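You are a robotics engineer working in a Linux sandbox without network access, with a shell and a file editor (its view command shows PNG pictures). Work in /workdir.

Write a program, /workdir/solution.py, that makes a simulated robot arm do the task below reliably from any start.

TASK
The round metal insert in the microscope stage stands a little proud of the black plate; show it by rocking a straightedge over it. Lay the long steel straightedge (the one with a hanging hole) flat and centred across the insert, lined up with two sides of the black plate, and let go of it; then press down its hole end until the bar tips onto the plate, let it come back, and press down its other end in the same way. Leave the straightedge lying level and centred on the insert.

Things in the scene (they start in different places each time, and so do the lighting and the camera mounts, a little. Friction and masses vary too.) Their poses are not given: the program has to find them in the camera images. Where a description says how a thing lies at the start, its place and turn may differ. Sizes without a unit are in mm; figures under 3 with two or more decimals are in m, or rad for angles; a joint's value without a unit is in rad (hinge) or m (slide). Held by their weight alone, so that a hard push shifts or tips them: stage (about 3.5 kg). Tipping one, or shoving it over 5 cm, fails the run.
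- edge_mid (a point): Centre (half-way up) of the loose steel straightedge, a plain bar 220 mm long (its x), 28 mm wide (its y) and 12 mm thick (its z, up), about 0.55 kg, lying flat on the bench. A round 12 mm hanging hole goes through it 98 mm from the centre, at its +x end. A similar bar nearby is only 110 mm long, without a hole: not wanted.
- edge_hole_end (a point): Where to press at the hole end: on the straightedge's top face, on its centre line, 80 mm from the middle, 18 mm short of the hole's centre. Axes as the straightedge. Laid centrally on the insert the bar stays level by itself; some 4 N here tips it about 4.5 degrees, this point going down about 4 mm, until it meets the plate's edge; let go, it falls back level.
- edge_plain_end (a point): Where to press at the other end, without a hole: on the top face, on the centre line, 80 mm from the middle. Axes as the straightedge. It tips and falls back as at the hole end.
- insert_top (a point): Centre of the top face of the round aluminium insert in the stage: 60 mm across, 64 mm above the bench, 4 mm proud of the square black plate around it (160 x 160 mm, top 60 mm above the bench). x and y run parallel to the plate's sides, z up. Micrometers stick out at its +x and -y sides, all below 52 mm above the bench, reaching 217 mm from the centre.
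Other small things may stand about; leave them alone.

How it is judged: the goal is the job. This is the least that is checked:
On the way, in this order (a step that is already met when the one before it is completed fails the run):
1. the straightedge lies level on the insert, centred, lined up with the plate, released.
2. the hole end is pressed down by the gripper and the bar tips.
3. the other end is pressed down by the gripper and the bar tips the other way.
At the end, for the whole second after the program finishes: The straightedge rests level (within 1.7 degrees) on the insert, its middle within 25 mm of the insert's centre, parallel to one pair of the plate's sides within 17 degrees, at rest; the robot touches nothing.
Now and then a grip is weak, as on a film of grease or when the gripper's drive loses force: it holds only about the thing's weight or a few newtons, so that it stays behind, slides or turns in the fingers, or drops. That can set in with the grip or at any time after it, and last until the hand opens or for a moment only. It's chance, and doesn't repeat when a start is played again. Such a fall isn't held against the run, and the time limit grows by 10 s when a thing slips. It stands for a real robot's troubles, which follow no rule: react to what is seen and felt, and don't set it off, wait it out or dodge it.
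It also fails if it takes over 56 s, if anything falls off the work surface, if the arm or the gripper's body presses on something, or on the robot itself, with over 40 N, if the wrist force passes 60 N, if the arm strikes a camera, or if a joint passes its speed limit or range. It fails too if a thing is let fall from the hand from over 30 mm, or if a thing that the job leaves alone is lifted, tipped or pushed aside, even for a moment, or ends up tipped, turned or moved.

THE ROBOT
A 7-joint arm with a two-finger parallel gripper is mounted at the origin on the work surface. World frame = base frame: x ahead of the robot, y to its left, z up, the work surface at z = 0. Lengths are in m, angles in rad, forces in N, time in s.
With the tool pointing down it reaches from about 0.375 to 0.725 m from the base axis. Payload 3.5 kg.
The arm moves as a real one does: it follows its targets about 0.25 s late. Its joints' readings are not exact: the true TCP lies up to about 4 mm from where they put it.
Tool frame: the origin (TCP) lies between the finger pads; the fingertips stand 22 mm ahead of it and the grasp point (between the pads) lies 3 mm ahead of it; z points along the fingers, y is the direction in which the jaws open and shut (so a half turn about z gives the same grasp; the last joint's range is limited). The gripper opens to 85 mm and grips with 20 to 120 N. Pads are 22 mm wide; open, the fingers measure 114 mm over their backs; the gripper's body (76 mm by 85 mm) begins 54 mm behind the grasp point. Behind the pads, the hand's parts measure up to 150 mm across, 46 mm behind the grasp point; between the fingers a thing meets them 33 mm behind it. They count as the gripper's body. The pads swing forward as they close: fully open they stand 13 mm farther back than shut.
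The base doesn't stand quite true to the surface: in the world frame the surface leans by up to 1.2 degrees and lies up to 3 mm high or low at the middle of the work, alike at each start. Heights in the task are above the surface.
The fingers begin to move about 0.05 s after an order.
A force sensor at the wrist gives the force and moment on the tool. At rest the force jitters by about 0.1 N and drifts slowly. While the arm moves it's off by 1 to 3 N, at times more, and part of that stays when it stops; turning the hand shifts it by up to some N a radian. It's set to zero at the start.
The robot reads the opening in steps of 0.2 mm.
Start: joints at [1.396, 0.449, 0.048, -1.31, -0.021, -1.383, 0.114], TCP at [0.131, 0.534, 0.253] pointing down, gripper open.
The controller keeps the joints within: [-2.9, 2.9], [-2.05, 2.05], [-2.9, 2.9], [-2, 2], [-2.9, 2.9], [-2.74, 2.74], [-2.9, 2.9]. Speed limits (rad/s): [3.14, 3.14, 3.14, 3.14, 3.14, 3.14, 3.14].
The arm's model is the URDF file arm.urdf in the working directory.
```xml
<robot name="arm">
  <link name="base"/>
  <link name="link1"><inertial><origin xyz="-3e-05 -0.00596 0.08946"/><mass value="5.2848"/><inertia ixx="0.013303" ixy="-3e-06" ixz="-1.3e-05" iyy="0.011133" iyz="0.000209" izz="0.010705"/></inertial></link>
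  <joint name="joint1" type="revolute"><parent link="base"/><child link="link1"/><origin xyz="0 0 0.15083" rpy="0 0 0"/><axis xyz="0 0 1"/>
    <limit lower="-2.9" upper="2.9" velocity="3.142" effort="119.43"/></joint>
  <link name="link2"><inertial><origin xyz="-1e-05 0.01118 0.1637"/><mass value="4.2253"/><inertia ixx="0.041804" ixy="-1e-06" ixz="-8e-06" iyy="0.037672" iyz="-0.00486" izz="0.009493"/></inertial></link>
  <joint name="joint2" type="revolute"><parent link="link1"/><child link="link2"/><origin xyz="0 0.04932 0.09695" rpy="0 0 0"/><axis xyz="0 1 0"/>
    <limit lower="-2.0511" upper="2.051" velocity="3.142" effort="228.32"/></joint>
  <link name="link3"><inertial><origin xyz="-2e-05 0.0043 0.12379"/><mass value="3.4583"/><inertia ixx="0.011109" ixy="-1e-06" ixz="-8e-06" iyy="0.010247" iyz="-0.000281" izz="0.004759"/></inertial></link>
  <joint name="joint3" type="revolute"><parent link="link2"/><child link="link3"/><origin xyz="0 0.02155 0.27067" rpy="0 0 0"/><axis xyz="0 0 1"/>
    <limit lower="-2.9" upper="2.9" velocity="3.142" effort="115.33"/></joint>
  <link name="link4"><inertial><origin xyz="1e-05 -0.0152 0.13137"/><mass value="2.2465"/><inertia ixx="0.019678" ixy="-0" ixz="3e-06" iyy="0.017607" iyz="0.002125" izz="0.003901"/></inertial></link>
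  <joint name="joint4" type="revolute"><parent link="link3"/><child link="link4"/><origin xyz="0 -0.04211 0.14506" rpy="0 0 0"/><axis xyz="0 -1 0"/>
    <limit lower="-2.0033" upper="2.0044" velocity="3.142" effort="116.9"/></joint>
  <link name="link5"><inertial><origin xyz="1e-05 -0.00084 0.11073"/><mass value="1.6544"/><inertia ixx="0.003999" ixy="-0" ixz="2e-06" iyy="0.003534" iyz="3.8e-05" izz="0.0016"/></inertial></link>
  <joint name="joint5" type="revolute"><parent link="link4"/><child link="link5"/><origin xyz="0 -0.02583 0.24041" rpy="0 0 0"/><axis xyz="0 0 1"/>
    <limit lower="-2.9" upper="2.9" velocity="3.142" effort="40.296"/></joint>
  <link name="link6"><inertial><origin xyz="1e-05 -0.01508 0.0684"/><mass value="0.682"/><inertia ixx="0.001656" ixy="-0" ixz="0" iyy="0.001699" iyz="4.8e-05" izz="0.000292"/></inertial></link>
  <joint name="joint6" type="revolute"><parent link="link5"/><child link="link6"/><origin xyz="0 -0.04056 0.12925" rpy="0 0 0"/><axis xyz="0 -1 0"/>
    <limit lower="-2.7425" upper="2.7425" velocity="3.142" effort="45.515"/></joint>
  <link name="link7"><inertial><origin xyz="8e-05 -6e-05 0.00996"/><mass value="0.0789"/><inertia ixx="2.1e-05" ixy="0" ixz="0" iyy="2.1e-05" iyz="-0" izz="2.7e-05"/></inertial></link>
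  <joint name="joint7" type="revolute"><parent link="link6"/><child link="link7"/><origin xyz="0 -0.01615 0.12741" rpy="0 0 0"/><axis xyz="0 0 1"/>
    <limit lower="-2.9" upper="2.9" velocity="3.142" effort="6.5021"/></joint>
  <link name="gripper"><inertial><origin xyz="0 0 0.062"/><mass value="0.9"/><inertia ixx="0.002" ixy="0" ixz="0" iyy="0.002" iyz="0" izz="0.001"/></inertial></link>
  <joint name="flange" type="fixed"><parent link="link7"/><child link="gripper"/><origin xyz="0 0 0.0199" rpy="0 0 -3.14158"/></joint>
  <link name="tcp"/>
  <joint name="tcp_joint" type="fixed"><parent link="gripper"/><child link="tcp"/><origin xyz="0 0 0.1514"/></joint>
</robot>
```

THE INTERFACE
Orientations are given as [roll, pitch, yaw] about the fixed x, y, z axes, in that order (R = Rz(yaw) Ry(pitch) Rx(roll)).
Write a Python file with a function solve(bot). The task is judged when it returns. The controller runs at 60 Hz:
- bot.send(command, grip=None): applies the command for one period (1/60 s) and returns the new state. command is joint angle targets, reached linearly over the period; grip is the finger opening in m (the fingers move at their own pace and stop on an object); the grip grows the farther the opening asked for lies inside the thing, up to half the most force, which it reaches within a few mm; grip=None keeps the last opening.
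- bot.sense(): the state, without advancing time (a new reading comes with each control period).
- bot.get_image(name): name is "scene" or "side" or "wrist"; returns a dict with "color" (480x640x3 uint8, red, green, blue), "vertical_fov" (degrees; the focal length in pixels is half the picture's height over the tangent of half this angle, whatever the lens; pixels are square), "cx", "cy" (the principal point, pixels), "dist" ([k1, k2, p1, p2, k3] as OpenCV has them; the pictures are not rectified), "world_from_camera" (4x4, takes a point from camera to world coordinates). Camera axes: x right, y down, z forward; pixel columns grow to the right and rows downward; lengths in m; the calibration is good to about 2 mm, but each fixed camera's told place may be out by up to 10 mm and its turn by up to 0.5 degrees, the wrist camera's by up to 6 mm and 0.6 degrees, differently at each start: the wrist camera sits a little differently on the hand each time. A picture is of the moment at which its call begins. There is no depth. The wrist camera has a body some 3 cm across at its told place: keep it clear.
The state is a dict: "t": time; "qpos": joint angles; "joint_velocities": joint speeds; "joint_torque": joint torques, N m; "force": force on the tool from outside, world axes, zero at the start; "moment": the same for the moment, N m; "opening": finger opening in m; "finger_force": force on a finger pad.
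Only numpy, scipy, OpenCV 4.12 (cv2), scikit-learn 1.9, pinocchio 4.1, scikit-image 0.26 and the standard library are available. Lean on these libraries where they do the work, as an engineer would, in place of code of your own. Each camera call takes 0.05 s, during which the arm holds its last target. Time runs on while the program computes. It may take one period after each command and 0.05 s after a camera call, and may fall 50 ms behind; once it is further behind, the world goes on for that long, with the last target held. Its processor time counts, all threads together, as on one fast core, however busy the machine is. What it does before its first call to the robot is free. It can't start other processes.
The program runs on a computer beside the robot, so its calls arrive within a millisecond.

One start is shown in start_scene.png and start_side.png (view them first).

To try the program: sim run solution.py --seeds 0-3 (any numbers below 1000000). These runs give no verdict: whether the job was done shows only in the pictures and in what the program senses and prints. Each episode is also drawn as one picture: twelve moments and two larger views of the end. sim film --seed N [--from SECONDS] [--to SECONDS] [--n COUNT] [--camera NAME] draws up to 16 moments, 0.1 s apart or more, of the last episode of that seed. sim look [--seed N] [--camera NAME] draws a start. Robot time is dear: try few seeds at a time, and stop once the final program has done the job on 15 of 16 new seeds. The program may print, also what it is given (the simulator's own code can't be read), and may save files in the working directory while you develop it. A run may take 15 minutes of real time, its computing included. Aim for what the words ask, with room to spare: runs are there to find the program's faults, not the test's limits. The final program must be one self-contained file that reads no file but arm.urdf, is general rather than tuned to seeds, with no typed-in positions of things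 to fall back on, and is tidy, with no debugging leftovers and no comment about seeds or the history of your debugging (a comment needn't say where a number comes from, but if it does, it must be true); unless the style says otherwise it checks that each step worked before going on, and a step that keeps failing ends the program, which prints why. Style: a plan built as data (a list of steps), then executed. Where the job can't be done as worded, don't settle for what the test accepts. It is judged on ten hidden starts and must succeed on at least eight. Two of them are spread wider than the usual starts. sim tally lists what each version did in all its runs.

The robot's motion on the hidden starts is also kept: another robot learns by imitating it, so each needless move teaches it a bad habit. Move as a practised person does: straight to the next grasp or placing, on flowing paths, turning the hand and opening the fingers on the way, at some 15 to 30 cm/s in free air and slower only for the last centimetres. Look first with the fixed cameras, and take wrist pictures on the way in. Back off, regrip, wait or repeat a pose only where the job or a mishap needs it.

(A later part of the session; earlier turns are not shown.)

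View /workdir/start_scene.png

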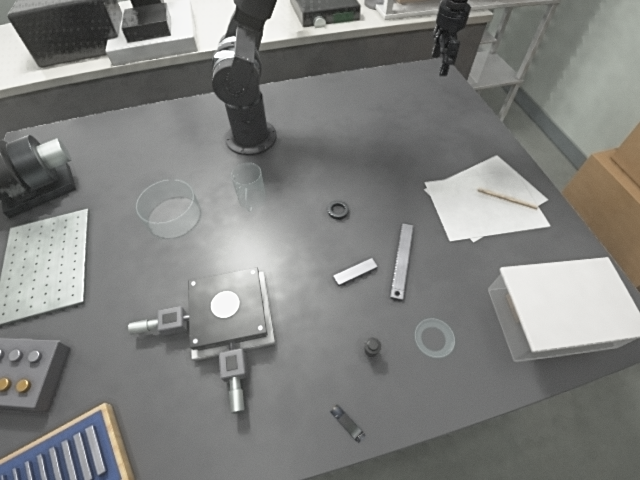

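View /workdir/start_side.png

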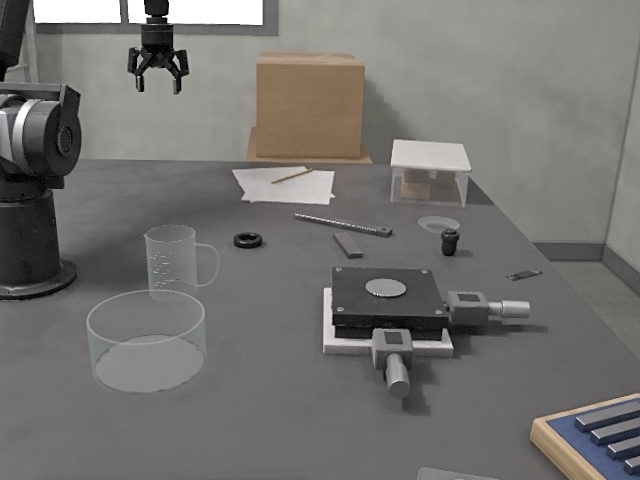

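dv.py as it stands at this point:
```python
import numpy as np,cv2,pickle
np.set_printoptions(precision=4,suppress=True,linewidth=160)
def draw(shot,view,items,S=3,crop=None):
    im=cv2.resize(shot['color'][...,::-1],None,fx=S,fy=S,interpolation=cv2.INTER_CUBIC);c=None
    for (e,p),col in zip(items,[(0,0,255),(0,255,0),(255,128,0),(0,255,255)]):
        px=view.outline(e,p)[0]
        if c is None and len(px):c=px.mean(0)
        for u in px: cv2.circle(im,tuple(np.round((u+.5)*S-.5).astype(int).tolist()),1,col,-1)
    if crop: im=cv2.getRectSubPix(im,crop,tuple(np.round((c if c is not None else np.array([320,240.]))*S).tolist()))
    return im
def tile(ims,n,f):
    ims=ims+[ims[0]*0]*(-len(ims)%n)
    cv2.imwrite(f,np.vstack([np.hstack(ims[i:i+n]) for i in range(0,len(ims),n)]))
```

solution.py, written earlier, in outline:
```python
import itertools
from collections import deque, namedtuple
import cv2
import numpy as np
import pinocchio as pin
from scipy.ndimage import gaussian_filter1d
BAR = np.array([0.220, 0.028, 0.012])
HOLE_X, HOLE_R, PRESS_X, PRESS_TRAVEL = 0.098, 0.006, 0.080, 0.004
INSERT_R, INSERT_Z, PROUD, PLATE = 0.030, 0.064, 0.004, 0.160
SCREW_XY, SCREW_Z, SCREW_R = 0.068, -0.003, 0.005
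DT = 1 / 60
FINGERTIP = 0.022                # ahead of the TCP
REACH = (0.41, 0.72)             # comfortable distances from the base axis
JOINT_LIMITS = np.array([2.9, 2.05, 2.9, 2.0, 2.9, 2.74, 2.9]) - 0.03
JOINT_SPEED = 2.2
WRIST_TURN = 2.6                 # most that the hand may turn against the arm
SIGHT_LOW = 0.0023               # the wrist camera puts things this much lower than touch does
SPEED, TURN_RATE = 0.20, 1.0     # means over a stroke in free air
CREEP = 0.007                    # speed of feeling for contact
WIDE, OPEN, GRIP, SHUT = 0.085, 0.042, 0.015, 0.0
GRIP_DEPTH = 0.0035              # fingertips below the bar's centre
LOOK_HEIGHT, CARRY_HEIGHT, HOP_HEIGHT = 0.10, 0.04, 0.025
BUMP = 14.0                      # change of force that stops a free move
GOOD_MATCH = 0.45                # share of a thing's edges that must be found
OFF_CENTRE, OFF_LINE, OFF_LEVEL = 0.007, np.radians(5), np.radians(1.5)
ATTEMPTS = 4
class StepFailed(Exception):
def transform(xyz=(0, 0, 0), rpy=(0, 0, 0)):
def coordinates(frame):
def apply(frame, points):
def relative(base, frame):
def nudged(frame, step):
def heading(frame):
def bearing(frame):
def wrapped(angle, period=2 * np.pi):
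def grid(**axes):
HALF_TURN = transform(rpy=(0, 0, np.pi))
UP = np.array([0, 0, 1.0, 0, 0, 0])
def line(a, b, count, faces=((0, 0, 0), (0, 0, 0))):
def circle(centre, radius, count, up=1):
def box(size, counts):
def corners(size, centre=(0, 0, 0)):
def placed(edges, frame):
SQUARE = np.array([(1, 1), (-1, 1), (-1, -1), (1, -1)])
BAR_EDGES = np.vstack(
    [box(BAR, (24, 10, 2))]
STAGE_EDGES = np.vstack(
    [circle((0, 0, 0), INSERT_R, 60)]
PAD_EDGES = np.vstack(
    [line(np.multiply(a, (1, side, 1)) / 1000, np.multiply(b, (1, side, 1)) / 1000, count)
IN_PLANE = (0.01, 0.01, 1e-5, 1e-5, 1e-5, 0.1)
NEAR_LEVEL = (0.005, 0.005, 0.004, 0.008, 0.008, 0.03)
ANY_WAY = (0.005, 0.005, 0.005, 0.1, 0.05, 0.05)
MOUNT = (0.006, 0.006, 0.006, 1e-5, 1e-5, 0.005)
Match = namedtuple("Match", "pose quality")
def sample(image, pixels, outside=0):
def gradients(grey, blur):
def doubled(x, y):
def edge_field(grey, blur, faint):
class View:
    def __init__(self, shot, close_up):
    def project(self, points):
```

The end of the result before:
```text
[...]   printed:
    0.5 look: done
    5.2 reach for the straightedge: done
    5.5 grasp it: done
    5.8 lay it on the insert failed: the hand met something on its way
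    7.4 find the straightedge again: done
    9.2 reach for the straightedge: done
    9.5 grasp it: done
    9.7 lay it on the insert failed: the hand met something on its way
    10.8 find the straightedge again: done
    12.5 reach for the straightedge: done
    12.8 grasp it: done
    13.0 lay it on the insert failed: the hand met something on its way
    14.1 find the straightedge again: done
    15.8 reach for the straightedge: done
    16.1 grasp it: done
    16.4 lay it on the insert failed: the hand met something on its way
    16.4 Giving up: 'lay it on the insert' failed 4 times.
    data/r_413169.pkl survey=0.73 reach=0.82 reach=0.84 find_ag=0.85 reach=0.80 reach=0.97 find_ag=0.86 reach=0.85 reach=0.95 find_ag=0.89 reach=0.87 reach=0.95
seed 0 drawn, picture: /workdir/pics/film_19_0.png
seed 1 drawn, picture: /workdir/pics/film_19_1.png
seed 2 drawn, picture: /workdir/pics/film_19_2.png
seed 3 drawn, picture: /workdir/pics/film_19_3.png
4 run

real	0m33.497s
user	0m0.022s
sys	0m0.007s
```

```bash
cd /workdir; cat > lg.py <<'E'
import sys;from solution import *;from dv import *
class B:
    def sense(s):return dict(qpos=np.array([1.3944,0.4489,0.0505,-1.3099,-0.0176,-1.3808,0.1144]),force=np.zeros(3))
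A=Arm(B())
def mk(v):
    w=View(v[0],v[1]);w.pose=v[2];w.hidden=v[3];return w
if __name__=='__main__':
    L,I,F=pickle.load(open(f'data/r_{sys.argv[1]}.pkl','rb'))
    if sys.argv[2]=='f':
        ims=[]
        for n,vs,e,g,st,fr,(p,q) in F:
            if n in sys.argv[3].split(','):
                print(n,coordinates(p),q);ims+=[draw(v[0],mk(v),[(e,p)],1) for v in vs]
        tile(ims[-9:] if len(sys.argv)>4 else ims[:9],3,'pics/a.png')
    else:
      for q,g,s in [l for l in L if float(sys.argv[2])<=l[2]['t']<=float(sys.argv[3])][::int(sys.argv[4])]:
        c=coordinates(A.forward(s['qpos']))
        print('%.2f'%s['t'],np.round(c[:3]*1e3,1),np.round(np.degrees(c[3:]),1),'cz %.1f'%(A.forward(q)[2,3]*1e3),np.round(s['force'],1),np.round(s['moment'],2),'%.0f %.1f %.1f'%(g*1e3,s['opening']*1e3,s['finger_force']))
E
python3 lg.py 542521 4.2 5.8 4; echo; python3 lg.py 034334 4.9 6 4; python3 lg.py 034334 f reach,find_again
```

View /workdir/pics/a.png

```text
4.21 [599.4 185.3  36.8] [  0.    0.1 -10.2] cz 14.5 [ 2.  -1.6  0.1] [-0.04 -0.05 -0.02] 42 42.1 0.0
4.28 [599.3 185.1  30.2] [  0.    0.2 -10.2] cz 10.7 [ 1.3 -1.6  0.2] [-0.05 -0.03 -0.01] 42 42.1 0.0
4.34 [599.3 185.   24.3] [ -0.    0.2 -10.2] cz 8.2 [ 0.4 -1.8 -1. ] [-0.06 -0.02 -0.01] 42 42.1 0.0
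4.41 [599.2 184.9  19.3] [ -0.    0.2 -10.2] cz 6.9 [ 0.3 -0.7 -0.4] [-0.05 -0.03 -0.02] 42 42.1 0.0
4.47 [599.1 184.8  15.2] [ -0.    0.2 -10.2] cz 6.7 [ 1.4 -0.9 -0.7] [-0.05 -0.04 -0.02] 42 42.1 0.0
4.54 [599.1 184.8  12.2] [ -0.    0.2 -10.2] cz 6.7 [ 1.4 -1.  -0.5] [-0.04 -0.04 -0.02] 42 42.1 0.0
4.61 [599.1 184.7  10.2] [ -0.    0.2 -10.2] cz 6.7 [ 0.9 -1.2 -0.2] [-0.05 -0.02 -0.01] 42 42.1 0.0
4.67 [599.1 184.7   8.9] [ -0.    0.2 -10.2] cz 6.7 [ 0.8 -1.7 -0.4] [-0.05 -0.03 -0.01] 42 42.1 0.0
4.74 [599.1 184.7   8.1] [ -0.    0.2 -10.2] cz 6.7 [ 1.  -1.6 -0.1] [-0.05 -0.02 -0.02] 42 42.1 0.0
4.81 [599.1 184.7   7.6] [ -0.    0.2 -10.2] cz 6.7 [ 0.8 -1.6 -0.3] [-0.05 -0.03 -0.01] 15 42.1 0.0
4.88 [599.1 184.7   7.3] [ -0.    0.2 -10.2] cz 6.7 [ 0.9 -1.6 -0.3] [-0.05 -0.04 -0.01] 15 38.4 0.0
4.94 [599.  184.4   7.2] [ -0.1   0.2 -10.2] cz 6.7 [ 2.7 -2.6  3.4] [-0.75 -0.09 -0.  ] 15 28.8 2.4
5.01 [598.9 184.2   7.5] [ -0.1   0.3 -10.2] cz 6.7 [ 0.8 -2.2  9.2] [-0.13 -0.04 -0.02] 15 26.1 63.8
5.08 [598.9 184.2   7.5] [ -0.1   0.2 -10.2] cz 6.7 [ 0.6 -1.8 11.7] [-0.03  0.02 -0.01] 15 26.1 64.2
5.14 [598.9 184.2   7.4] [ -0.1   0.3 -10.2] cz 7.9 [ 0.4 -1.6 12.5] [ 0.    0.03 -0.01] 15 26.1 64.3
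5.21 [598.9 184.2   7.4] [ -0.1   0.3 -10.2] cz 12.9 [ 0.5 -1.6 13. ] [ 0.02  0.03 -0.02] 15 26.1 64.3
5.28 [598.9 184.2   7.5] [ -0.1   0.3 -10.2] cz 21.6 [ 0.8 -1.9 10.5] [-0.05 -0.03 -0.03] 15 26.1 64.1
5.34 [598.6 184.1   7.7] [ -0.1   0.3 -10.2] cz 33.2 [ 2.6 -0.5 -5.9] [ 0.08 -0.26 -0.01] 15 26.1 62.2
5.41 [596.3 183.6  10.2] [ -0.3   0.6 -10.2] cz 7.2 [ 0.2 -0.8 -5.8] [-0.03  0.   -0.02] 15 26.1 62.2
5.47 [595.8 183.6  11.9] [ -0.3   0.7 -10.2] cz 6.8 [ 0.8 -1.5 -4.4] [-0.03 -0.01 -0.02] 15 26.1 62.2
5.54 [597.  184.3  11.8] [ -0.2   0.5 -10.1] cz 6.3 [ 1.1 -1.6 -4.4] [-0.06 -0.03 -0.01] 15 26.1 62.2
5.61 [598.7 185.1  11.6] [ -0.    0.2 -10.1] cz 5.8 [ 0.9 -1.  -4.7] [-0.03 -0.03 -0.01] 15 26.1 62.2
5.67 [599.2 185.3  10.7] [  0.    0.2 -10.1] cz 5.4 [ 1.3 -1.5 -5.1] [-0.05 -0.02 -0.01] 15 26.1 62.2
5.74 [599.5 185.3   9.5] [  0.    0.1 -10.1] cz 4.9 [ 1.5 -1.7 -4.9] [-0.04 -0.05 -0.01] 15 26.1 62.2

4.91 [630.4  73.1   9.4] [  0.2   0.  129.1] cz 0.9 [ 0.3  0.8 -0.4] [ 0.01 -0.   -0.01] 42 42.1 0.0
4.97 [631.   72.9   6.6] [  0.2   0.  129.1] cz 0.9 [0.4 0.6 0.1] [ 0.01  0.   -0.02] 42 42.1 0.0
5.04 [631.3  72.7   4.8] [  0.2   0.1 129.1] cz 0.9 [0.3 1.2 0.2] [ 0.01 -0.   -0.02] 42 42.1 0.0
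5.11 [631.5  72.5   3.9] [  0.2   0.1 129.1] cz 0.9 [-0.3  1.7  6. ] [ 0.23 -0.01  0.  ] 42 42.1 2.6
5.17 [631.5  72.5   3.8] [  0.2   0.1 129.2] cz 0.9 [-0.4  0.8 11.9] [ 0.11 -0.04 -0.01] 42 42.1 5.8
5.24 [631.5  72.5   3.8] [  0.2   0.1 129.2] cz 0.9 [-0.6  1.2 13.6] [ 0.17 -0.05 -0.01] 15 42.1 6.6
5.31 [632.8  73.6   4.1] [ -0.1   0.2 129.2] cz 0.9 [ 1.1  6.1 20.3] [ 1.21 -0.48  0.05] 15 38.6 10.5
5.38 [635.6  76.2   5. ] [ -0.4   0.5 129.3] cz 0.9 [10.7  5.6 20.5] [ 0.47 -2.29 -0.14] 15 29.0 11.8
5.44 [635.9  76.4   5.3] [ -0.5   0.4 129.4] cz 0.9 [ 4.3  3.6 23.9] [ 0.56 -0.74  0.02] 15 26.3 64.4
5.51 [635.9  76.4   5.3] [ -0.5   0.5 129.5] cz 0.9 [ 5.4  4.  21.6] [ 0.66 -0.95 -0.01] 15 26.3 63.9
5.58 [635.8  76.4   5.3] [ -0.5   0.5 129.5] cz 2.0 [ 6.5  4.1 20. ] [ 0.66 -1.18 -0.01] 15 26.3 63.3
5.64 [635.8  76.4   5.3] [ -0.5   0.5 129.5] cz 7.1 [ 6.9  3.9 18.3] [ 0.64 -1.25 -0.  ] 15 26.3 62.9
5.71 [635.8  76.4   5.3] [ -0.5   0.5 129.5] cz 15.8 [ 7.9  3.6 14.4] [ 0.59 -1.47 -0.  ] 15 26.3 61.9
5.78 [635.   76.3   5.5] [ -0.4   0.4 129.3] cz 27.6 [9.2 2.9 1.6] [ 0.36 -1.72 -0.19] 15 26.3 59.2
5.84 [629.7  75.5   6.4] [  0.4  -0.1 129.2] cz 5.5 [ 0.   1.3 -4.3] [-0.   -0.02 -0.02] 42 27.8 14.2
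5.91 [630.4  75.3   7.7] [  0.3  -0.  129.3] cz 5.5 [-0.1  1.6  0.2] [ 0.   -0.   -0.01] 42 37.1 0.0
5.97 [631.8  75.6   7.7] [  0.1   0.1 129.3] cz 5.5 [-0.5  1.   0.1] [ 0.01  0.   -0.01] 42 41.8 0.0
reach [ 0.6153  0.0927  0.007   0.0018 -0.0002  2.2549] 0.7376867797474602
reach [0.6307 0.0734 0.0044 0.0039 0.0003 2.2552] 0.7785261316077579
find_again [0.6237 0.0758 0.0012 0.0028 0.     2.2687] 0.6067345595131406
reach [0.6241 0.0757 0.0035 0.0713 0.0062 2.2709] 0.7558217379668923
reach [0.6094 0.0928 0.0027 0.0729 0.006  2.269 ] 0.7536744327887016
find_again [ 0.6099  0.0944  0.0079  0.0011 -0.0004  2.2692] 0.752124773921793
reach [ 0.6097  0.0945  0.0062  0.0021 -0.0004  2.2678] 0.7369399087139122
reach [0.6247 0.0761 0.0049 0.0035 0.0003 2.268 ] 0.7075921164680039
find_again [0.6206 0.0782 0.0041 0.0024 0.0002 2.285 ] 0.622314440634088
reach [ 0.6203  0.0781  0.0031  0.0573 -0.0006  2.2866] 0.7471113890836326
reach [ 0.6202  0.0779  0.0026  0.059  -0.0002  2.2858] 0.7215633842093997
find_again [0.622  0.0776 0.0061 0.0017 0.0009 2.2866] 0.7633521771542414
reach [0.6219 0.0776 0.0048 0.0033 0.0015 2.2865] 0.7564433975027526
reach [0.6216 0.0775 0.0041 0.0051 0.0019 2.2858] 0.7418622790259136
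find_again [0.6218 0.0775 0.0043 0.0016 0.0008 2.2863] 0.7590612853278539
reach [0.6217 0.0776 0.0039 0.0033 0.0012 2.2869] 0.7592605853870222
reach [0.6216 0.0776 0.0041 0.005  0.0017 2.2859] 0.7524689672007278
```

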